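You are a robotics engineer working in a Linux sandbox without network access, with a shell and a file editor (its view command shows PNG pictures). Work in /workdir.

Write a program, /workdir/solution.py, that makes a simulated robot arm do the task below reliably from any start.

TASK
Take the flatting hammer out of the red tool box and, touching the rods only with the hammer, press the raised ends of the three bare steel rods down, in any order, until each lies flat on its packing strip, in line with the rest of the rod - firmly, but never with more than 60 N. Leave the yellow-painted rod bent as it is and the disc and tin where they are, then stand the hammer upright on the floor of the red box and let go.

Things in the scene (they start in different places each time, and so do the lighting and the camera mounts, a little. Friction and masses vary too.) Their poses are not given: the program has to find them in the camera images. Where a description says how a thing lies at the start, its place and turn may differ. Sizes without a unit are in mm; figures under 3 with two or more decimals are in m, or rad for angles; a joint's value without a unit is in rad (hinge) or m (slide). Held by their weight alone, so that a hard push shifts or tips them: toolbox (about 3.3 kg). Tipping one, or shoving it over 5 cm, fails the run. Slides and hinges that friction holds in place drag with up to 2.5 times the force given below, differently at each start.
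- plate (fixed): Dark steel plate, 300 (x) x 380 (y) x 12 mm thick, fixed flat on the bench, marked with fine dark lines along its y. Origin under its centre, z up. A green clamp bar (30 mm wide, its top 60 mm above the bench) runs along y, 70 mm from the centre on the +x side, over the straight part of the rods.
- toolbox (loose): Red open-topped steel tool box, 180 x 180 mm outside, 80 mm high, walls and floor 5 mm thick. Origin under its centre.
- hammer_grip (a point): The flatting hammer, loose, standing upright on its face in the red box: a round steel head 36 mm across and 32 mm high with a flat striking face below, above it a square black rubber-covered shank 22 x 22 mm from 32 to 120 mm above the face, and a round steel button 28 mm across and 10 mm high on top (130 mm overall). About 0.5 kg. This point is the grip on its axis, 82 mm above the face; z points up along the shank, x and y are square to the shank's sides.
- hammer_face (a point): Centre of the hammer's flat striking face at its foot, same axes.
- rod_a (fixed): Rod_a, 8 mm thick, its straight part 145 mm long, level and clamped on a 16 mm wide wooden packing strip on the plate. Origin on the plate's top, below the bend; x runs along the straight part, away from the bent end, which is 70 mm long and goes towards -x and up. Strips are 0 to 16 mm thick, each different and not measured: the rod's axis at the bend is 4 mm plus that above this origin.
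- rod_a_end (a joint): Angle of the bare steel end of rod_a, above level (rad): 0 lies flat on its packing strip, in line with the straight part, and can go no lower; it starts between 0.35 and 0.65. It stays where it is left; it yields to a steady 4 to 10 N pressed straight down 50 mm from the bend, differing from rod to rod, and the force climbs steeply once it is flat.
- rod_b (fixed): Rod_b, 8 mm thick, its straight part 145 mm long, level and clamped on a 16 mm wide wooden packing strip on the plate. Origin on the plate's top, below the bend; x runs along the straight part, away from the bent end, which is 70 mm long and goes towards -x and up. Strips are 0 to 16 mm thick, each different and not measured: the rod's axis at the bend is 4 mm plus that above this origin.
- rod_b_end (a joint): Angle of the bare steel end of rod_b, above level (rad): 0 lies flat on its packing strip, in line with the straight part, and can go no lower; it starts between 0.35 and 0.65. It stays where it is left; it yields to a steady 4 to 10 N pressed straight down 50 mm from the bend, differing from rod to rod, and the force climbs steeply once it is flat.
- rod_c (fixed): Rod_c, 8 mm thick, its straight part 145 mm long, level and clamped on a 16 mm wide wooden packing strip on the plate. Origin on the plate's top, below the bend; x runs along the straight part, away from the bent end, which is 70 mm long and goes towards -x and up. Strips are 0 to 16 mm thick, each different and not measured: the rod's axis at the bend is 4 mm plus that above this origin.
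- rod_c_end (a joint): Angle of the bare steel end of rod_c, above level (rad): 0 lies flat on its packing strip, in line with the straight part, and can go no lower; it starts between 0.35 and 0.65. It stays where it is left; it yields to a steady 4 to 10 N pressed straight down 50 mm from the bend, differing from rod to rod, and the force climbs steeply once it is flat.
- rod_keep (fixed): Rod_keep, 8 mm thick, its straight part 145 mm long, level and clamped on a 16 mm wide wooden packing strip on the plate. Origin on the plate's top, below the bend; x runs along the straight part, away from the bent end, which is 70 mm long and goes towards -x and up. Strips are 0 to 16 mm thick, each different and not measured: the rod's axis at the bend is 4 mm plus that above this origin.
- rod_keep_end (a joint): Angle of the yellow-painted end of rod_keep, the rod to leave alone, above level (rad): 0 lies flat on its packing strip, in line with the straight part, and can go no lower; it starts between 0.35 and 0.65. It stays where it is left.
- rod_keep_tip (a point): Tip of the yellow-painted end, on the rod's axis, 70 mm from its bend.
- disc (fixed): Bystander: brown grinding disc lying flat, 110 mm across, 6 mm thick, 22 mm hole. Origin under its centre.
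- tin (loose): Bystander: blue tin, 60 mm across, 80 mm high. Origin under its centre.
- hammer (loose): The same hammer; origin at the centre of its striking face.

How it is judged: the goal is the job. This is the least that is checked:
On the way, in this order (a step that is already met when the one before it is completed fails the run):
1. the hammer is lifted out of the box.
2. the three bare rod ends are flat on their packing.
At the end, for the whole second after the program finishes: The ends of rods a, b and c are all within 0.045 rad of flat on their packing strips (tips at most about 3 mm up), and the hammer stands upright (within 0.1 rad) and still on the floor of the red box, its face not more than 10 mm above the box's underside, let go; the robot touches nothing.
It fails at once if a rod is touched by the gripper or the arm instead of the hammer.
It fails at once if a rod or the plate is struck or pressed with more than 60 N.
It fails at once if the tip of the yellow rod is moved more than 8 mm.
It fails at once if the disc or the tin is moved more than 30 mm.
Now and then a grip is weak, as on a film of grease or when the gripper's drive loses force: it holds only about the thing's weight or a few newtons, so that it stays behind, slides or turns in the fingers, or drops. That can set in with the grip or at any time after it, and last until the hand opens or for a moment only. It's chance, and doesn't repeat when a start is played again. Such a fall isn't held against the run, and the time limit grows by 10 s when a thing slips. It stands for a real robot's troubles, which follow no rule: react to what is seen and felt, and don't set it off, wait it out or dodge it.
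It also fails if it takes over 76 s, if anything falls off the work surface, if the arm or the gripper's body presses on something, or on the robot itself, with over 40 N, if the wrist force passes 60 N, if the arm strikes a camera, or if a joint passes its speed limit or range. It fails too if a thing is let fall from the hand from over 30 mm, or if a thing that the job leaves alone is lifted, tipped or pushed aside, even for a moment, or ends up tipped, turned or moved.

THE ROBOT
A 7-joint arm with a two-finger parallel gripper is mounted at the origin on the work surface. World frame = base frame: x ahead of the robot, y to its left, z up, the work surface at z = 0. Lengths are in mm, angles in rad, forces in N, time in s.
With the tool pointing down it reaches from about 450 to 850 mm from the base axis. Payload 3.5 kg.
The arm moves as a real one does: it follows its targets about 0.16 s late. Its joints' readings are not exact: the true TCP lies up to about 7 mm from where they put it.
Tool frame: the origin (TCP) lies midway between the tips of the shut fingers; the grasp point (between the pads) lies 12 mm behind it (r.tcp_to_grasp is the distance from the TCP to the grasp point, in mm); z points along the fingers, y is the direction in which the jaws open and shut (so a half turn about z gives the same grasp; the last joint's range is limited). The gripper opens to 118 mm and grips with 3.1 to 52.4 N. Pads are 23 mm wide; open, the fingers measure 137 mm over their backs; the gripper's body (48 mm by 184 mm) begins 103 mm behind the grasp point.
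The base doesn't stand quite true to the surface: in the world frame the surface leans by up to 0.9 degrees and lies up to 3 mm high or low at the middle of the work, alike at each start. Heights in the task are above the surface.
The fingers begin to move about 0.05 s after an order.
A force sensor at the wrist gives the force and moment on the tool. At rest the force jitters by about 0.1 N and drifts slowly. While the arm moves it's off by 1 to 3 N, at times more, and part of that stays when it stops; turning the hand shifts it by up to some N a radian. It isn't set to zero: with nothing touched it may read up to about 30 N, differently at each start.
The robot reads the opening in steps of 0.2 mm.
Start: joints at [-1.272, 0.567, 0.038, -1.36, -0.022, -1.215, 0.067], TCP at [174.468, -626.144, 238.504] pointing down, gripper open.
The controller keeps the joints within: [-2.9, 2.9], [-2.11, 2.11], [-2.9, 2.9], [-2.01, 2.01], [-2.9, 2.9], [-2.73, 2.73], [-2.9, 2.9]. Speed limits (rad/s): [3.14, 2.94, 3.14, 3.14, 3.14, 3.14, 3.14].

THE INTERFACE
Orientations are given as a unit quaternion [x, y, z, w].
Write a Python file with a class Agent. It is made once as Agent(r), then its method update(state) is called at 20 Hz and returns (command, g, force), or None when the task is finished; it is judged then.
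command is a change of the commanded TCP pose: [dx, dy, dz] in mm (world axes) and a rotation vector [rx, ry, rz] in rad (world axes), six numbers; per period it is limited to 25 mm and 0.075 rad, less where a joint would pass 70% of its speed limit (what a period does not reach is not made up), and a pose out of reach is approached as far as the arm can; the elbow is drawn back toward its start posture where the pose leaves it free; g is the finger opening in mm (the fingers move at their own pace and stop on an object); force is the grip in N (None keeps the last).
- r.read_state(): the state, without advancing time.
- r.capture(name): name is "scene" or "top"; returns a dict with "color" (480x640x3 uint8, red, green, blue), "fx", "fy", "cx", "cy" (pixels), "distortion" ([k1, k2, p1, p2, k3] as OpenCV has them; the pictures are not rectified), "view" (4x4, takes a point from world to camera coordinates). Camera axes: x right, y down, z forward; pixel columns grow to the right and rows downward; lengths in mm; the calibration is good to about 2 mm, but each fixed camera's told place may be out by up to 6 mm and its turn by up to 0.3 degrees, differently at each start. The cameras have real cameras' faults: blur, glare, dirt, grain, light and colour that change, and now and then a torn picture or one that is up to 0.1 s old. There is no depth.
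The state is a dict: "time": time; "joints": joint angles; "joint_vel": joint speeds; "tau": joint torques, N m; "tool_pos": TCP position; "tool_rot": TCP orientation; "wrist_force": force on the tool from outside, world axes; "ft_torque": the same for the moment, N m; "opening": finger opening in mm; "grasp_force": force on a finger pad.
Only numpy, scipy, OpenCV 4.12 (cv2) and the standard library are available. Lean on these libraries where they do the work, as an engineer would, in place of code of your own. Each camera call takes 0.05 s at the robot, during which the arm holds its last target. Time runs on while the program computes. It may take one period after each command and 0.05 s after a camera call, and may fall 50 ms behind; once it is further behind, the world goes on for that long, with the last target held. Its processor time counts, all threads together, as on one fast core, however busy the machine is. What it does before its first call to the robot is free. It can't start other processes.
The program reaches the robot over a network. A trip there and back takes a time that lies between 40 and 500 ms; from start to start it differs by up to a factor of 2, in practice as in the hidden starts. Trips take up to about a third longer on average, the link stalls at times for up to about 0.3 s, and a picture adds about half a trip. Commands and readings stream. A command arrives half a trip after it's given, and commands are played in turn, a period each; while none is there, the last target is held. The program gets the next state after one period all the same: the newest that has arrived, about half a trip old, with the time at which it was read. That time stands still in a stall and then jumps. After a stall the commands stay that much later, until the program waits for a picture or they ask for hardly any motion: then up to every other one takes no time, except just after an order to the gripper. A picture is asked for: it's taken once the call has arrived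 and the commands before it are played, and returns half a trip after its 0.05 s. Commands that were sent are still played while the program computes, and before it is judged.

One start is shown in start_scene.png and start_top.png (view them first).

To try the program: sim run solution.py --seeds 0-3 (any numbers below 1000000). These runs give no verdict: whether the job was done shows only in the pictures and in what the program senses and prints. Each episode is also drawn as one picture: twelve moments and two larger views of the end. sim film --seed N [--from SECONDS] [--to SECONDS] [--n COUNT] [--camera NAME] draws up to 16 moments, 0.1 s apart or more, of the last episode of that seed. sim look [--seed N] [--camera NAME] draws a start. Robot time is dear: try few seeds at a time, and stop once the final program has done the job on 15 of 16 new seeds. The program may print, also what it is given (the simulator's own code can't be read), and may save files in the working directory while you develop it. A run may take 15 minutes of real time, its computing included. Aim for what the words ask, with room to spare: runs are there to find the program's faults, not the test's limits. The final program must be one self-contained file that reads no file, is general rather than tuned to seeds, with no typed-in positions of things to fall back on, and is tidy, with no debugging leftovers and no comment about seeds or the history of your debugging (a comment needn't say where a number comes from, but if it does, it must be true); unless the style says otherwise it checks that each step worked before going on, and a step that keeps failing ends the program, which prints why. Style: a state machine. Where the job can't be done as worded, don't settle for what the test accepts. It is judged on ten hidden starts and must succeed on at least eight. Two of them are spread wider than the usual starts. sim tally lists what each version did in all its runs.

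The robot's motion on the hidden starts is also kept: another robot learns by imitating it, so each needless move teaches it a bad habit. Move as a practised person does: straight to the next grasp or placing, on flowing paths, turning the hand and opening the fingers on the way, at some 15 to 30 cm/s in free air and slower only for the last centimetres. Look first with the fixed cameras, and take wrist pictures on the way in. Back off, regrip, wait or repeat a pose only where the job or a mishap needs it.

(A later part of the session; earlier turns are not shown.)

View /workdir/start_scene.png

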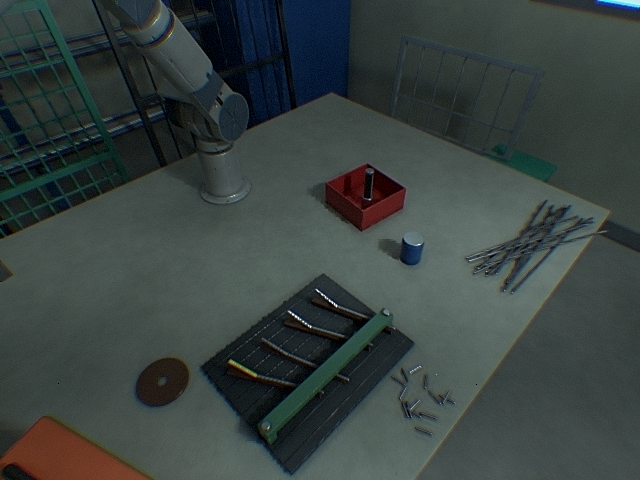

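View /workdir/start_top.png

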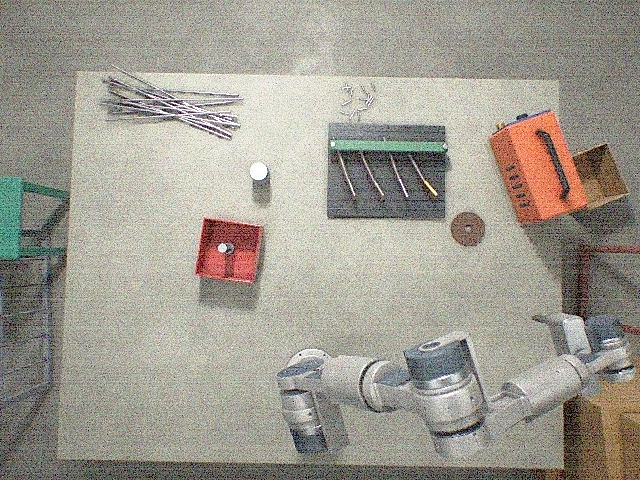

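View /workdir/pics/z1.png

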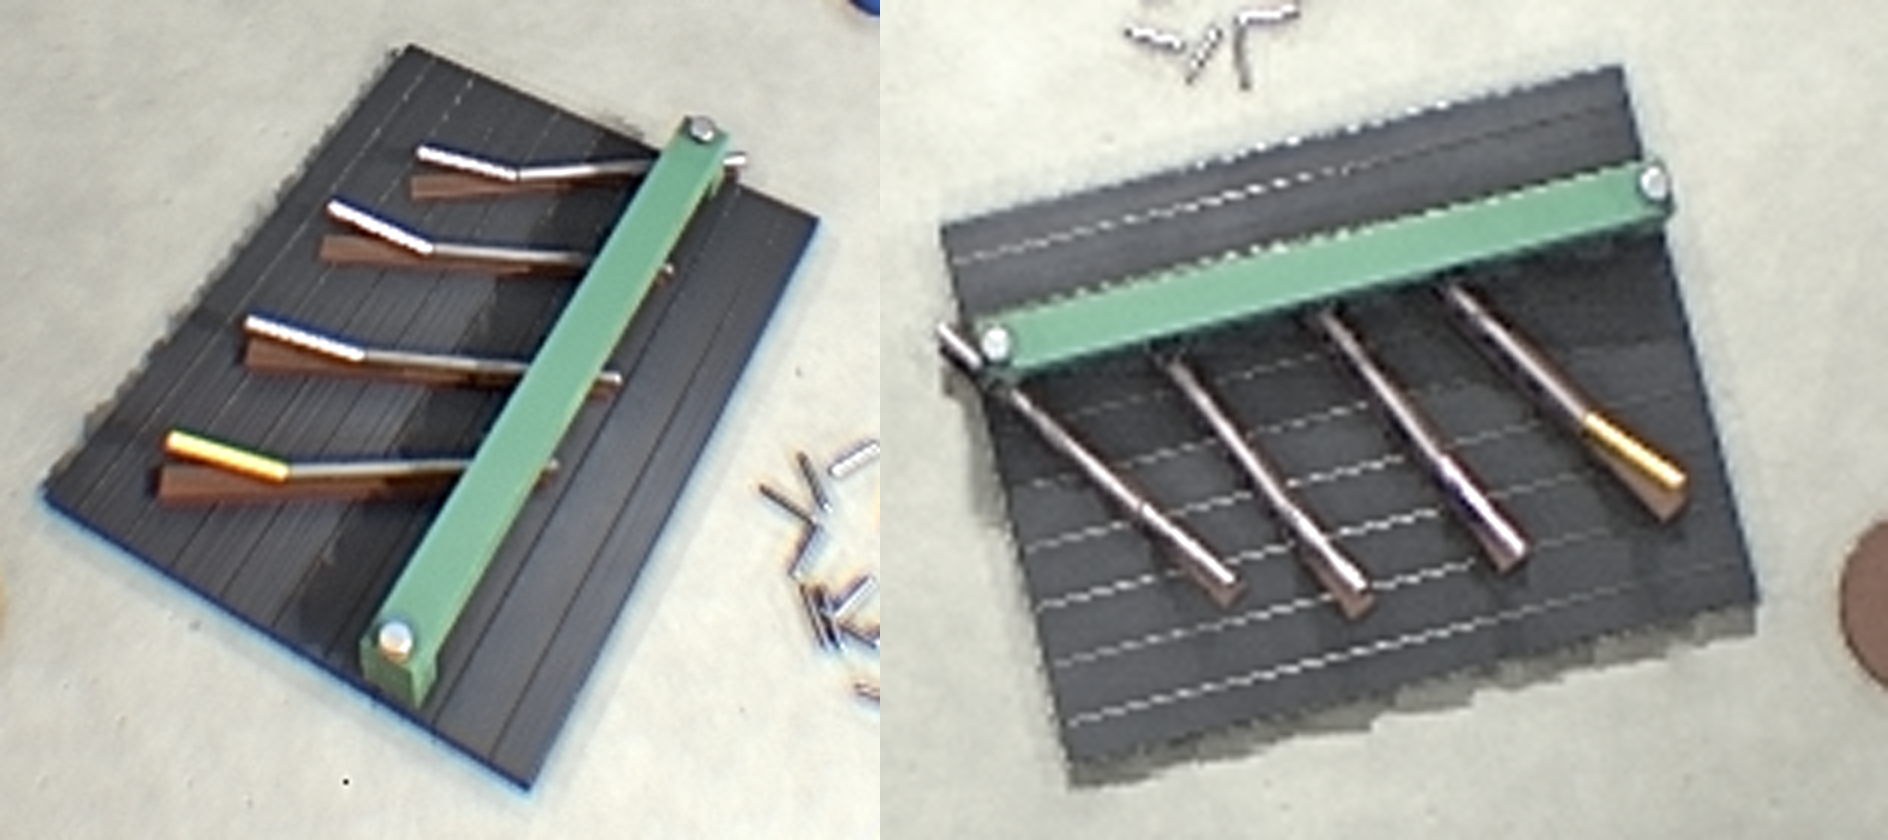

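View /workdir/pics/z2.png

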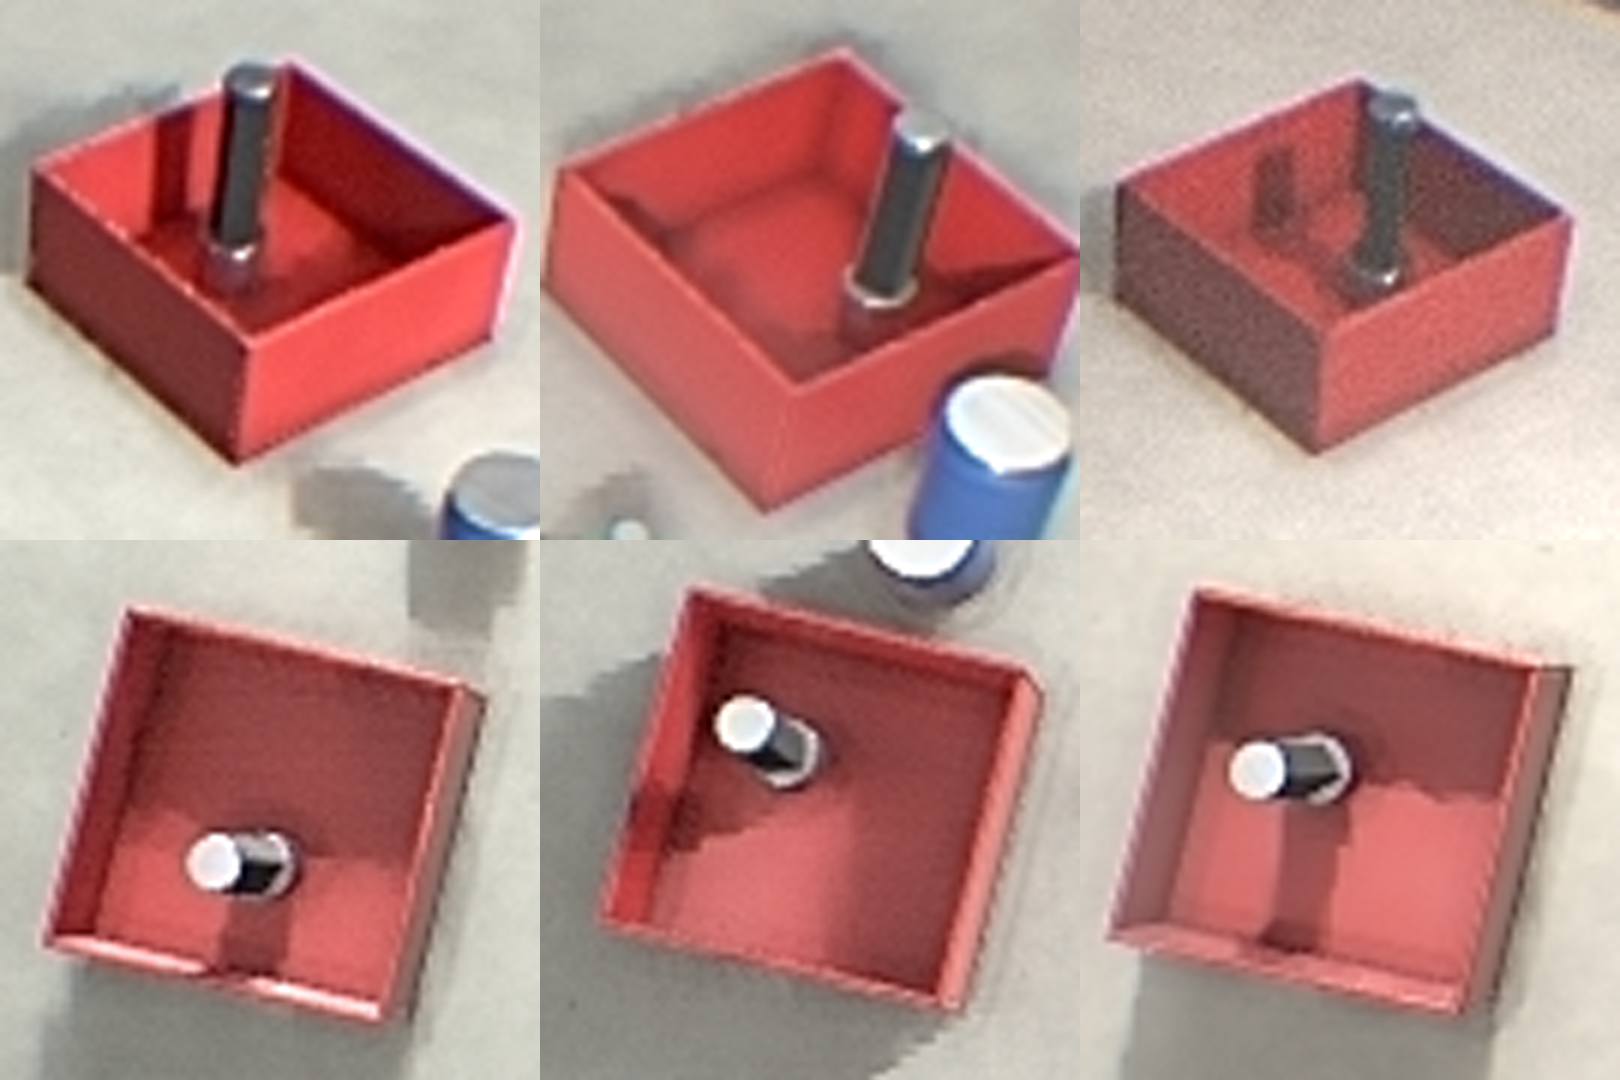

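```bash
cd /workdir; cat > ca.py <<'E'
import pickle,cv2,numpy as np,glob
D=[pickle.load(open(f,'rb')) for f in sorted(glob.glob('data/g*.pkl'))]
np.set_printoptions(suppress=True,precision=4,linewidth=200)
for n in('scene','top'):
  for d in D[:8]:
    im=np.mean([c['color'] for c in d[n]],0).astype(np.float32)
    hp=im-cv2.GaussianBlur(im,(0,0),3)
    o=[]
    for ch in(0,2):
        _,W=cv2.findTransformECC(hp[...,1].copy(),hp[...,ch].copy(),np.eye(2,3,dtype=np.float32),cv2.MOTION_AFFINE)
        o+=[W[0,0],W[1,1],*(W@[320,240,1]-[320,240])]
    a,b,c=[x['color'].astype(float) for x in d[n]]
    print(n,np.array(o),np.array([np.std(a-b),np.std(b-c),a.mean(),b.mean(),c.mean()]))
E
python3 ca.py
```

```text
scene [ 1.0022  1.0027  0.0379 -0.0218  0.9971  0.9969 -0.0166  0.0334] [ 19.7713  19.8924 135.2801 134.8081 136.7832]
scene [ 1.0018  1.0026  0.0193 -0.0036  0.9969  0.9965  0.0024  0.0562] [ 4.3468  3.084  96.0871 94.9332 95.43  ]
scene [ 1.0023  1.0032  0.0669  0.0008  0.9969  0.9962 -0.03    0.0034] [  4.0618   4.7745 110.0506 109.5736 109.5514]
scene [ 1.0024  1.0029  0.0473  0.0073  0.9971  0.9968 -0.0163  0.024 ] [  3.5175   3.6031 131.3363 130.8402 129.9144]
scene [ 1.0022  1.0031  0.0829 -0.0077  0.9969  0.9966 -0.0279  0.049 ] [  4.3588   5.538   99.9089  99.4044 100.5267]
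scene [1.0021 1.0025 0.0112 0.0032 0.9975 0.9973 0.0093 0.0291] [ 11.8124  12.0196 102.7241 100.7385 101.9716]
scene [ 1.0021  1.0028  0.0111 -0.0254  0.9972  0.9969  0.0054  0.0401] [  6.6986   6.6756 135.1862 135.1782 134.9962]
scene [ 1.0022  1.0024  0.0301 -0.0285  0.9969  0.9967  0.0162  0.028 ] [ 3.5488  3.5445 63.991  63.9706 64.2032]
top [ 1.0007  1.0006 -0.0044  0.0091  0.9991  0.9992  0.007   0.0021] [  0.5792   0.5679 142.1707 141.1065 142.17  ]
top [ 1.0007  1.0007  0.0096  0.0169  0.999   0.9991 -0.0034  0.0066] [  1.9629   1.2017 154.1627 148.3508 150.5664]
top [ 1.0007  1.0008 -0.0055  0.0118  0.9992  0.9992  0.0068 -0.0046] [ 13.0432  13.0637 128.0982 128.8132 128.7139]
top [ 1.0007  1.0008 -0.0151  0.0136  0.9992  0.9992  0.0123  0.0015] [  3.5426   3.5364 136.9195 136.7937 134.9797]
top [ 1.0007  1.0006 -0.0078  0.0156  0.9991  0.9992  0.0118  0.    ] [  4.3001   4.2949 136.1774 137.3269 137.4293]
top [ 1.0009  1.0007 -0.0093  0.0198  0.9991  0.9991  0.0015 -0.0017] [  0.6313   0.55   171.9587 173.3327 172.4157]
top [ 1.0008  1.0007 -0.0201  0.0037  0.9992  0.9992  0.0095 -0.0102] [ 14.7821  14.5388 123.0572 122.9094 123.4643]
top [ 1.0008  1.0007 -0.0106  0.0061  0.9991  0.9992  0.0067 -0.0065] [  1.5541   0.4989 136.8135 140.047  140.048 ]
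```

```bash
cd /workdir; cat > v1.py <<'E'
import cv2
import numpy as np
from scipy.optimize import least_squares
from scipy.spatial.transform import Rotation

cv2.setNumThreads(1)

# ---- Sizes from the task description (mm) ----
PLATE_SIZE = (300.0, 380.0, 12.0)
BAR_X, BAR_WIDTH, BAR_TOP = 70.0, 30.0, 60.0
BOX_SIZE = (180.0, 180.0, 80.0)
BOX_FLOOR = 5.0

# ---- Cameras ----
CAMERAS = ("scene", "top")
COLOUR_FRINGE = {"scene": 0.003, "top": 0.0008}   # red is this much larger than green, blue smaller
SEARCH_X, SEARCH_Y = (200.0, 1000.0), (-600.0, 650.0)   # the bench within the arm's reach


class NotSeen(Exception):
    """The pictures do not show a thing clearly enough to act on."""


def unit(angle):
    return np.array([np.cos(angle), np.sin(angle)])


def place(pose, points):
    """Points given in the frame of a thing at pose (x, y, z, yaw), in the world."""
    c, s = unit(pose[3])
    return np.asarray(points, float) @ np.array([[c, s, 0], [-s, c, 0], [0, 0, 1]]) + pose[:3]


def cuboid(size, centre=(0.0, 0.0), base=0.0):
    return np.array([[centre[0] + i * size[0] / 2, centre[1] + j * size[1] / 2, base + k * size[2]]
                     for i in (-1, 1) for j in (-1, 1) for k in (0, 1)])


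def sample(image, uv):
    """The image's values at pixel positions of any array shape."""
    flat = np.ascontiguousarray(uv, np.float32).reshape(-1, 2)
    n = len(flat)
    flat = np.pad(flat, ((0, -n % 256), (0, 0))).reshape(-1, 256, 2)
    out = cv2.remap(image, flat, None, cv2.INTER_LINEAR, borderMode=cv2.BORDER_REPLICATE)
    return out.reshape((-1,) + image.shape[2:])[:n].reshape(uv.shape[:-1] + image.shape[2:])


class View:
    """A cleaned-up picture from one camera, with the camera's geometry."""

    def __init__(self, name, shots):
        shot = shots[0]
        self.name = name
        self.focal = np.array([shot["fx"], shot["fy"]])
        self.centre = np.array([shot["cx"], shot["cy"]])
        self.distortion = np.asarray(shot["distortion"], float)
        self.told = np.asarray(shot["view"], float)
        self.correct(np.zeros(6))
        rgb = self._merge([s["color"] for s in shots])
        for channel, sign in ((0, 1), (2, -1)):
            k = 1 + sign * COLOUR_FRINGE[name]
            size = rgb.shape[1::-1]
            zoom = np.array([[k, 0, (1 - k) * size[0] / 2], [0, k, (1 - k) * size[1] / 2]])
            rgb[..., channel] = cv2.warpAffine(
                rgb[..., channel], zoom, size, flags=cv2.INTER_LINEAR | cv2.WARP_INVERSE_MAP,
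                borderMode=cv2.BORDER_REPLICATE)
        bench = sample(rgb, self.project(search_grid(20.0, 0.0)))
        self.rgb = rgb / np.median(bench.reshape(-1, 3), axis=0)   # the bench becomes white
        r, g, b = cv2.split(self.rgb)
        self.grey = 0.3 * r + 0.5 * g + 0.2 * b
        scale = 1 / (cv2.GaussianBlur(self.grey, (0, 0), 1.0) + 0.15)
        self.green = (g - 0.7 * r - 0.3 * b) * scale
        self.red = (r - 0.5 * (g + b)) * scale

    @staticmethod
    def _merge(frames):
        """Average the frames, leaving out what differs much from their median (torn rows)."""
        stack = [f.astype(np.float32) for f in frames]
        if len(stack) < 3:
            return sum(stack) / len(stack)
        a, b, c = stack[-3:]
        median = np.maximum(np.minimum(a, b), np.minimum(np.maximum(a, b), c))
        return median + sum(np.clip(f - median, -20, 20) for f in stack) / len(stack)

    def correct(self, error):
        """Shift (mm) and turn (rad) the camera from its told pose."""
        self.error = error
        self.rot = Rotation.from_rotvec(error[3:]).as_matrix() @ self.told[:3, :3]
        self.eye = -self.told[:3, :3].T @ self.told[:3, 3] + error[:3]

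    def project(self, points):
        cam = (points - self.eye) @ self.rot.T
        xy = cam[..., :2] / cam[..., 2:]
        if self.distortion.any():
            flat = cv2.projectPoints(cam.reshape(-1, 3), np.zeros(3), np.zeros(3), np.eye(3),
                                     self.distortion)[0]
            xy = flat.reshape(xy.shape)
        return xy * self.focal + self.centre


def search_grid(step, z):
    x, y = np.meshgrid(np.arange(*SEARCH_X, step), np.arange(*SEARCH_Y, step), indexing="ij")
    return np.stack([x, y, np.full_like(x, z)], axis=-1)


def find_rectangle(evidence, grid, size, yaws, margin):
    """Pose (x, y, 0, yaw) of the rectangle that stands out most from a band around it."""
    step = grid[1, 0, 0] - grid[0, 0, 0]
    n = int((np.hypot(*size) / 2 + 1.5 * margin) / step)
    u, v = np.meshgrid(*[np.arange(-n, n + 1) * step] * 2, indexing="ij")
    best = (-np.inf, None)
    for yaw in yaws:
        c, s = unit(yaw)
        outside = np.maximum(abs(c * u + s * v) - size[0] / 2, abs(c * v - s * u) - size[1] / 2)
        inner, band = outside < 0, (outside >= 0) & (outside < margin)
        kernel = (inner / inner.sum() - band / band.sum()).astype(np.float32)
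        _, peak, _, (j, i) = cv2.minMaxLoc(cv2.filter2D(evidence, -1, kernel))
        if peak > best[0]:
            best = (peak, np.array([*grid[i, j, :2], 0.0, yaw]))
    return best


def rough_plate(views):
    grid = search_grid(8.0, BAR_TOP)
    green = sum(np.clip(sample(cv2.blur(v.green, (3, 3)), v.project(grid)), 0, 0.25) for v in views)
    score, bar = find_rectangle(green, grid, (BAR_WIDTH, PLATE_SIZE[1]),
                                np.arange(0, np.pi, np.pi / 36), 20.0)
    if score < 0.05:
        raise NotSeen("no green clamp bar")
    options = []
    for yaw in (bar[3], bar[3] - np.pi):
        pose = np.array([*(bar[:2] - BAR_X * unit(yaw)), 0.0, yaw])
        spots = place(pose, [[x, y, PLATE_SIZE[2]] for x in range(-130, -20, 10) for y in range(-160, 170, 20)])
        options.append((sum(np.median(sample(v.grey, v.project(spots))) for v in views), pose))
    return min(options, key=lambda o: o[0])[1]


def rough_box(views):
    grid = search_grid(8.0, 0.7 * BOX_SIZE[2])
    red = np.minimum(*[np.clip(sample(cv2.blur(v.red, (3, 3)), v.project(grid)), 0, 0.4) for v in views])
    score, pose = find_rectangle(red, grid, BOX_SIZE[:2], np.arange(-np.pi / 4, np.pi / 4, np.pi / 24), 30.0)
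    if score < 0.08:
        raise NotSeen("no red box")
    return pose


def outline_edges(view, image, corners, pose, reach):
    """Measure the outline of a convex solid that is brighter in `image` than its surroundings.

    Returns points on the solid, the outline's normals there and the measured place along them.
    """
    uv = view.project(place(pose, corners))
    hull = cv2.convexHull(uv.astype(np.float32), returnPoints=False)[:, 0]
    points, normals = [], []
    for i, j in zip(hull, np.roll(hull, -1)):
        along = uv[j] - uv[i]
        length = np.hypot(*along)
        if length > 7:
            t = np.linspace(3 / length, 1 - 3 / length, int(length / 4) + 1)[:, None]
            normal = np.array([along[1], -along[0]]) / length
            points.append(corners[i] + t * (corners[j] - corners[i]))
            normals.append(np.tile(normal * np.sign(normal @ (uv[i] - uv.mean(0))), (len(t), 1)))
    points, normals = np.vstack(points), np.vstack(normals)
    at = view.project(place(pose, points))
    steps = np.arange(-reach - 1.5, reach + 1.51, 0.25)
    line = at[:, None] + steps[:, None] * normals[:, None]
    side = normals[:, None, ::-1] * [1, -1]
    profile = sum(sample(image, line + k * side) for k in (-1.5, -0.5, 0.5, 1.5))
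    fall = cv2.GaussianBlur(profile[:, :-8] - profile[:, 8:], (5, 1), 0)
    peak = fall.argmax(1)
    strength = fall.max(1)
    good = (strength > 0.4 * np.median(strength)) & (peak > 0) & (peak < fall.shape[1] - 1)
    return points[good], normals[good], ((at * normals).sum(1) + steps[4:-4][peak])[good]


def survey(views):
    """Poses of the plate and the box; the cameras' own errors are fitted along with them."""
    start = np.concatenate([rough_plate(views), rough_box(views), np.zeros(12)])
    spread = np.array([1e3, 1e3, 3, 10, 1e3, 1e3, 3, 10] + ([3.0] * 3 + [0.002] * 3) * 2)
    bar = cuboid((BAR_WIDTH, PLATE_SIZE[1], 10.0), (BAR_X, 0.0), BAR_TOP - 10.0)
    solids = []
    for v in views:
        solids += [(v, -np.log(np.maximum(v.grey, 0) + 0.1), cuboid(PLATE_SIZE), slice(0, 4)),
                   (v, v.green, bar, slice(0, 4)), (v, v.red, cuboid(BOX_SIZE), slice(4, 8))]

    def misfits(p):
        for k, v in enumerate(views):
            v.correct(p[8 + 6 * k:14 + 6 * k])
        return [(v.project(place(p[part], points)) * normals).sum(1) - seen
                for (v, _, _, part), (points, normals, seen) in zip(solids, edges)]

    p = start
    for reach in (9.0, 5.0, 3.0, 2.0):
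        edges = [outline_edges(v, image, corners, p[part], reach) for v, image, corners, part in solids]
        weight = 0.7 / np.sqrt(1 + (np.concatenate(misfits(p)) / (0.35 * reach)) ** 2)
        p = least_squares(lambda q: np.concatenate([np.concatenate(misfits(q)) * weight, (q - start) / spread]),
                          p, x_scale=np.minimum(spread, 3), method="lm", max_nfev=25).x
        left = misfits(p)
    global DBG
    DBG = (solids, edges, left, p)
    return p[:4], p[4:8]
E
cat > t1.py <<'E'
import pickle,cv2,numpy as np,glob,time,v1
from v1 import *
D=[pickle.load(open(f,'rb')) for f in sorted(glob.glob('data/g*.pkl'))]
np.set_printoptions(suppress=True,precision=2,linewidth=220)
T=[]
for i,d in enumerate(D):
    t=time.process_time();V=[View(n,d[n]) for n in CAMERAS];t1=time.process_time()
    pl,bx=survey(V);t2=time.process_time()
    so,ed,left,p=v1.DBG
    print(i,pl,bx,p[8:11],p[11:14]*57,p[14:17],p[17:]*57,np.array([np.median(l) for l in left]),np.array([np.median(abs(l)) for l in left]),'%.2f %.2f'%(t1-t,t2-t1))
    row=[]
    for v in V:
        x,y=np.meshgrid(np.arange(-200,200,1.5),np.arange(-170,130,1.5))
        g=np.stack([y,x,0*x+30],-1)
        row.append(np.clip(sample(v.rgb,v.project(place(pl,g)))[...,::-1]*260,0,255).astype(np.uint8))
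    T.append(np.hstack(row))
cv2.imwrite('pics/r.png',np.vstack([np.hstack(T[i*3:i*3+3]) for i in range(8)]))
E
OMP_NUM_THREADS=1 python3 t1.py
```

View /workdir/pics/r.png

```text
0 [ 532.99 -180.98    2.16   -0.51] [576.01 306.6    0.37   0.13] [ 2.03 -0.08 -1.65] [ 0.04 -0.02  0.01] [-2.03  0.08 -0.88] [ 0.09  0.02 -0.02] [ 0.12 -0.05  0.2  -0.48 -0.78  1.19] [0.14 0.19 0.32 0.48 0.78 1.19] 0.04 0.14
1 [ 701.14 -143.58   -0.46   -0.32] [514.76 410.18  -1.82  -0.05] [-2.07  2.99  1.76] [-0.09  0.02  0.03] [ 2.07 -2.99  0.51] [-0.05 -0.09 -0.05] [ 0.04 -0.2   0.44 -0.59 -0.93  1.  ] [0.15 0.33 0.44 0.66 0.93 1.  ] 0.04 0.14
2 [635.33 -72.74   0.89  -0.07] [542.18 349.02  -2.01  -0.27] [ 2.65 -1.15  0.88] [ 0.04 -0.04  0.06] [-2.65  1.15  0.24] [ 0.11  0.06 -0.04] [ 0.19 -0.38  0.6  -0.18 -0.68  0.84] [0.35 0.53 0.6  0.22 0.69 0.86] 0.03 0.14
3 [ 645.24 -195.74    1.24    0.26] [427.3  332.89  -3.22  -0.2 ] [ 0.12 -2.19  3.41] [-0.06 -0.01  0.05] [-0.12  2.19 -1.43] [ 0.02  0.11 -0.01] [ 0.15 -0.54  0.59 -0.24 -1.01  0.45] [0.3  0.59 0.59 0.25 1.01 0.45] 0.03 0.14
4 [ 630.65 -153.11    1.64    0.21] [543.99 228.3   -2.07  -0.19] [-0.6  -0.9   0.64] [-0.01 -0.06 -0.01] [ 0.6   0.9  -0.21] [-0.02  0.04  0.07] [ 0.02 -0.82  0.65 -0.15 -0.45  1.29] [0.14 0.82 0.65 0.23 0.47 1.29] 0.03 0.14
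5 [ 643.4  -154.63    0.11   -0.04] [556.38 235.47  -1.98  -0.27] [-0.01  0.06  2.34] [-0.07 -0.02  0.  ] [ 0.01 -0.06 -0.46] [0.02 0.01 0.01] [ 0.04 -0.42  0.68 -0.2  -0.56  0.59] [0.17 0.42 0.68 0.2  0.58 0.59] 0.02 0.13
6 [ 577.52 -147.25    2.82   -0.13] [498.86 237.6   -3.97  -0.1 ] [-0.29 -1.48  3.02] [-0.08  0.03 -0.01] [ 0.29  1.48 -1.87] [-0.01  0.07  0.  ] [ 0.08 -0.63  0.32 -0.15 -0.56  0.26] [0.13 0.63 0.32 0.19 0.56 0.26] 0.03 0.14
7 [ 531.13 -107.69    1.93   -0.28] [558.81 329.72  -0.88   0.19] [ 0.61 -0.86  0.02] [-0.04  0.06  0.03] [-0.61  0.86 -1.06] [ 0.03  0.05 -0.06] [ 0.15 -0.08  0.32 -0.23 -0.77  1.62] [0.34 0.25 0.43 0.25 0.77 1.62] 0.02 0.14
8 [ 668.55 -135.04    1.61    0.09] [501.5  338.73  -5.18  -0.06] [-1.54 -0.58  3.85] [-0.12  0.01  0.09] [ 1.54  0.58 -0.28] [-0.05  0.03 -0.04] [ 0.18 -0.83  0.57 -0.13 -0.49  1.37] [0.45 0.83 0.59 0.16 0.51 1.37] 0.02 0.14
9 [590.25 -83.92   0.75  -0.21] [522.9  313.97  -0.93   0.25] [ 2.7  -0.66  0.33] [ 0.01 -0.01 -0.  ] [-2.7   0.66 -0.15] [ 0.12  0.03 -0.02] [ 0.14 -0.64  0.36 -0.18 -0.69  0.7 ] [0.21 0.64 0.36 0.29 0.75 0.7 ] 0.02 0.12
10 [ 685.47 -161.75    5.12   -0.28] [394.62 255.93  -1.89   0.2 ] [-2.23  0.37 -1.98] [-0.02  0.09  0.01] [ 2.23 -0.37 -1.25] [-0.05 -0.   -0.05] [-0.   -0.43  0.51 -0.46 -0.69  0.25] [0.39 0.43 0.51 0.46 0.69 0.25] 0.02 0.13
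11 [480.35 -37.54  -0.04   0.08] [440.99 411.34  -1.88  -0.22] [-0.24  0.22  2.97] [-0.1   0.01  0.05] [ 0.24 -0.22 -1.05] [-0.01  0.   -0.04] [ 0.08 -0.08  0.43 -0.25 -0.38  0.17] [0.12 0.16 0.43 0.25 0.54 0.21] 0.02 0.13
12 [ 594.77 -121.62   -1.22    0.17] [572.91 275.34  -3.05  -0.23] [-0.21  0.66  5.17] [-0.14 -0.    0.04] [ 0.21 -0.66 -0.9 ] [ 0.02 -0.01 -0.04] [ 0.17 -0.45  0.49 -0.41 -0.67  0.65] [0.17 0.7  0.49 0.41 0.67 0.65] 0.03 0.14
13 [665.4  -45.12   1.82  -0.27] [543.26 341.16  -2.69  -0.3 ] [ 2.42 -0.4   3.3 ] [-0.08  0.    0.04] [-2.42  0.4  -2.44] [ 0.13  0.02 -0.06] [ 0.18 -0.65  0.57 -0.71 -0.09 -0.03] [0.25 0.65 0.57 0.71 0.15 0.38] 0.02 0.13
14 [ 588.03 -230.66   -0.73    0.14] [575.23 332.64  -0.42   0.13] [ 1.02 -0.29  1.4 ] [-0.02  0.02  0.  ] [-1.02  0.29 -0.24] [ 0.05  0.04 -0.03] [ 0.11 -0.89  0.23 -0.29 -0.17  0.89] [0.14 0.89 0.24 0.29 0.17 0.89] 0.02 0.13
15 [604.48   0.51  -0.73  -0.05] [555.02 410.98  -0.9   -0.09] [-0.62  0.32  2.76] [-0.07  0.04  0.04] [ 0.62 -0.32 -1.13] [ 0.01  0.01 -0.05] [ 0.04 -0.17  0.3  -0.58 -0.93  1.06] [0.21 0.63 0.42 0.58 0.93 1.06] 0.02 0.13
16 [706.92 -85.36  -1.04  -0.08] [549.78 317.98  -1.67   0.22] [-1.54 -3.54  3.76] [-0.03  0.1   0.05] [ 1.54  3.54 -1.04] [-0.02  0.16 -0.05] [ 0.23 -0.23  0.41 -0.37 -0.64  0.81] [0.23 0.48 0.49 0.37 0.66 0.81] 0.02 0.14
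17 [ 655.73 -265.78    1.51   -0.41] [473.44 389.14  -2.27   0.07] [-3.01  1.88  0.94] [-0.12  0.06  0.01] [ 3.01 -1.88 -0.18] [-0.09 -0.05 -0.03] [ 0.22 -0.38  0.44 -0.31 -0.67  0.41] [0.3  0.39 0.44 0.34 0.69 0.41] 0.03 0.14
18 [ 585.52 -131.08   -0.98   -0.38] [433.1  407.82  -1.85   0.05] [-0.95  0.32  2.36] [-0.11  0.07  0.05] [ 0.96 -0.32  0.47] [-0.01  0.01 -0.08] [ 0.06 -0.06  0.44 -0.27 -0.79  0.68] [0.21 0.08 0.44 0.27 0.79 0.68] 0.02 0.13
19 [606.87 -71.21   0.99  -0.1 ] [547.27 276.13  -2.69   0.04] [2.67 0.58 1.72] [-0.03 -0.06  0.05] [-2.67 -0.58 -0.02] [ 0.12 -0.01 -0.04] [ 0.08 -0.56  0.43 -0.18 -0.12  1.28] [0.13 0.56 0.47 0.19 0.18 1.28] 0.02 0.13
20 [ 500.38 -190.81    3.66   -0.29] [427.58 297.74  -3.03   0.29] [-0.97 -0.27  1.34] [-0.11  0.1   0.01] [ 0.97  0.27 -1.97] [-0.02  0.04 -0.06] [ 0.3  -0.27  0.6  -0.49 -1.04  0.51] [0.43 0.3  0.61 0.49 1.04 0.51] 0.02 0.13
21 [609.17  -5.54   2.47  -0.33] [377.08 409.2    0.19  -0.23] [ 1.27  1.92 -0.8 ] [ 0.01 -0.01  0.01] [-1.27 -1.92 -1.86] [ 0.08 -0.07 -0.04] [ 0.09 -0.49  0.42 -0.69 -0.92  0.23] [0.11 0.86 0.42 0.7  0.92 0.24] 0.02 0.13
22 [ 637.57 -155.27    1.99    0.01] [523.64 417.06  -1.9    0.21] [ 0.31 -0.83  0.8 ] [0.   0.06 0.06] [-0.31  0.83 -0.9 ] [ 0.04  0.07 -0.08] [ 0.12 -0.63  0.57 -0.39 -0.68  0.82] [0.18 0.66 0.6  0.39 0.68 0.82] 0.03 0.13
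23 [561.74 -84.14   2.96  -0.2 ] [481.96 329.5   -2.96  -0.17] [ 0.75 -1.64  3.2 ] [-0.07  0.03 -0.04] [-0.75  1.64 -3.2 ] [0.05 0.08 0.01] [ 0.12 -0.39  0.42 -0.36 -0.58  0.17] [0.31 0.39 0.42 0.36 0.58 0.17] 0.02 0.14
```

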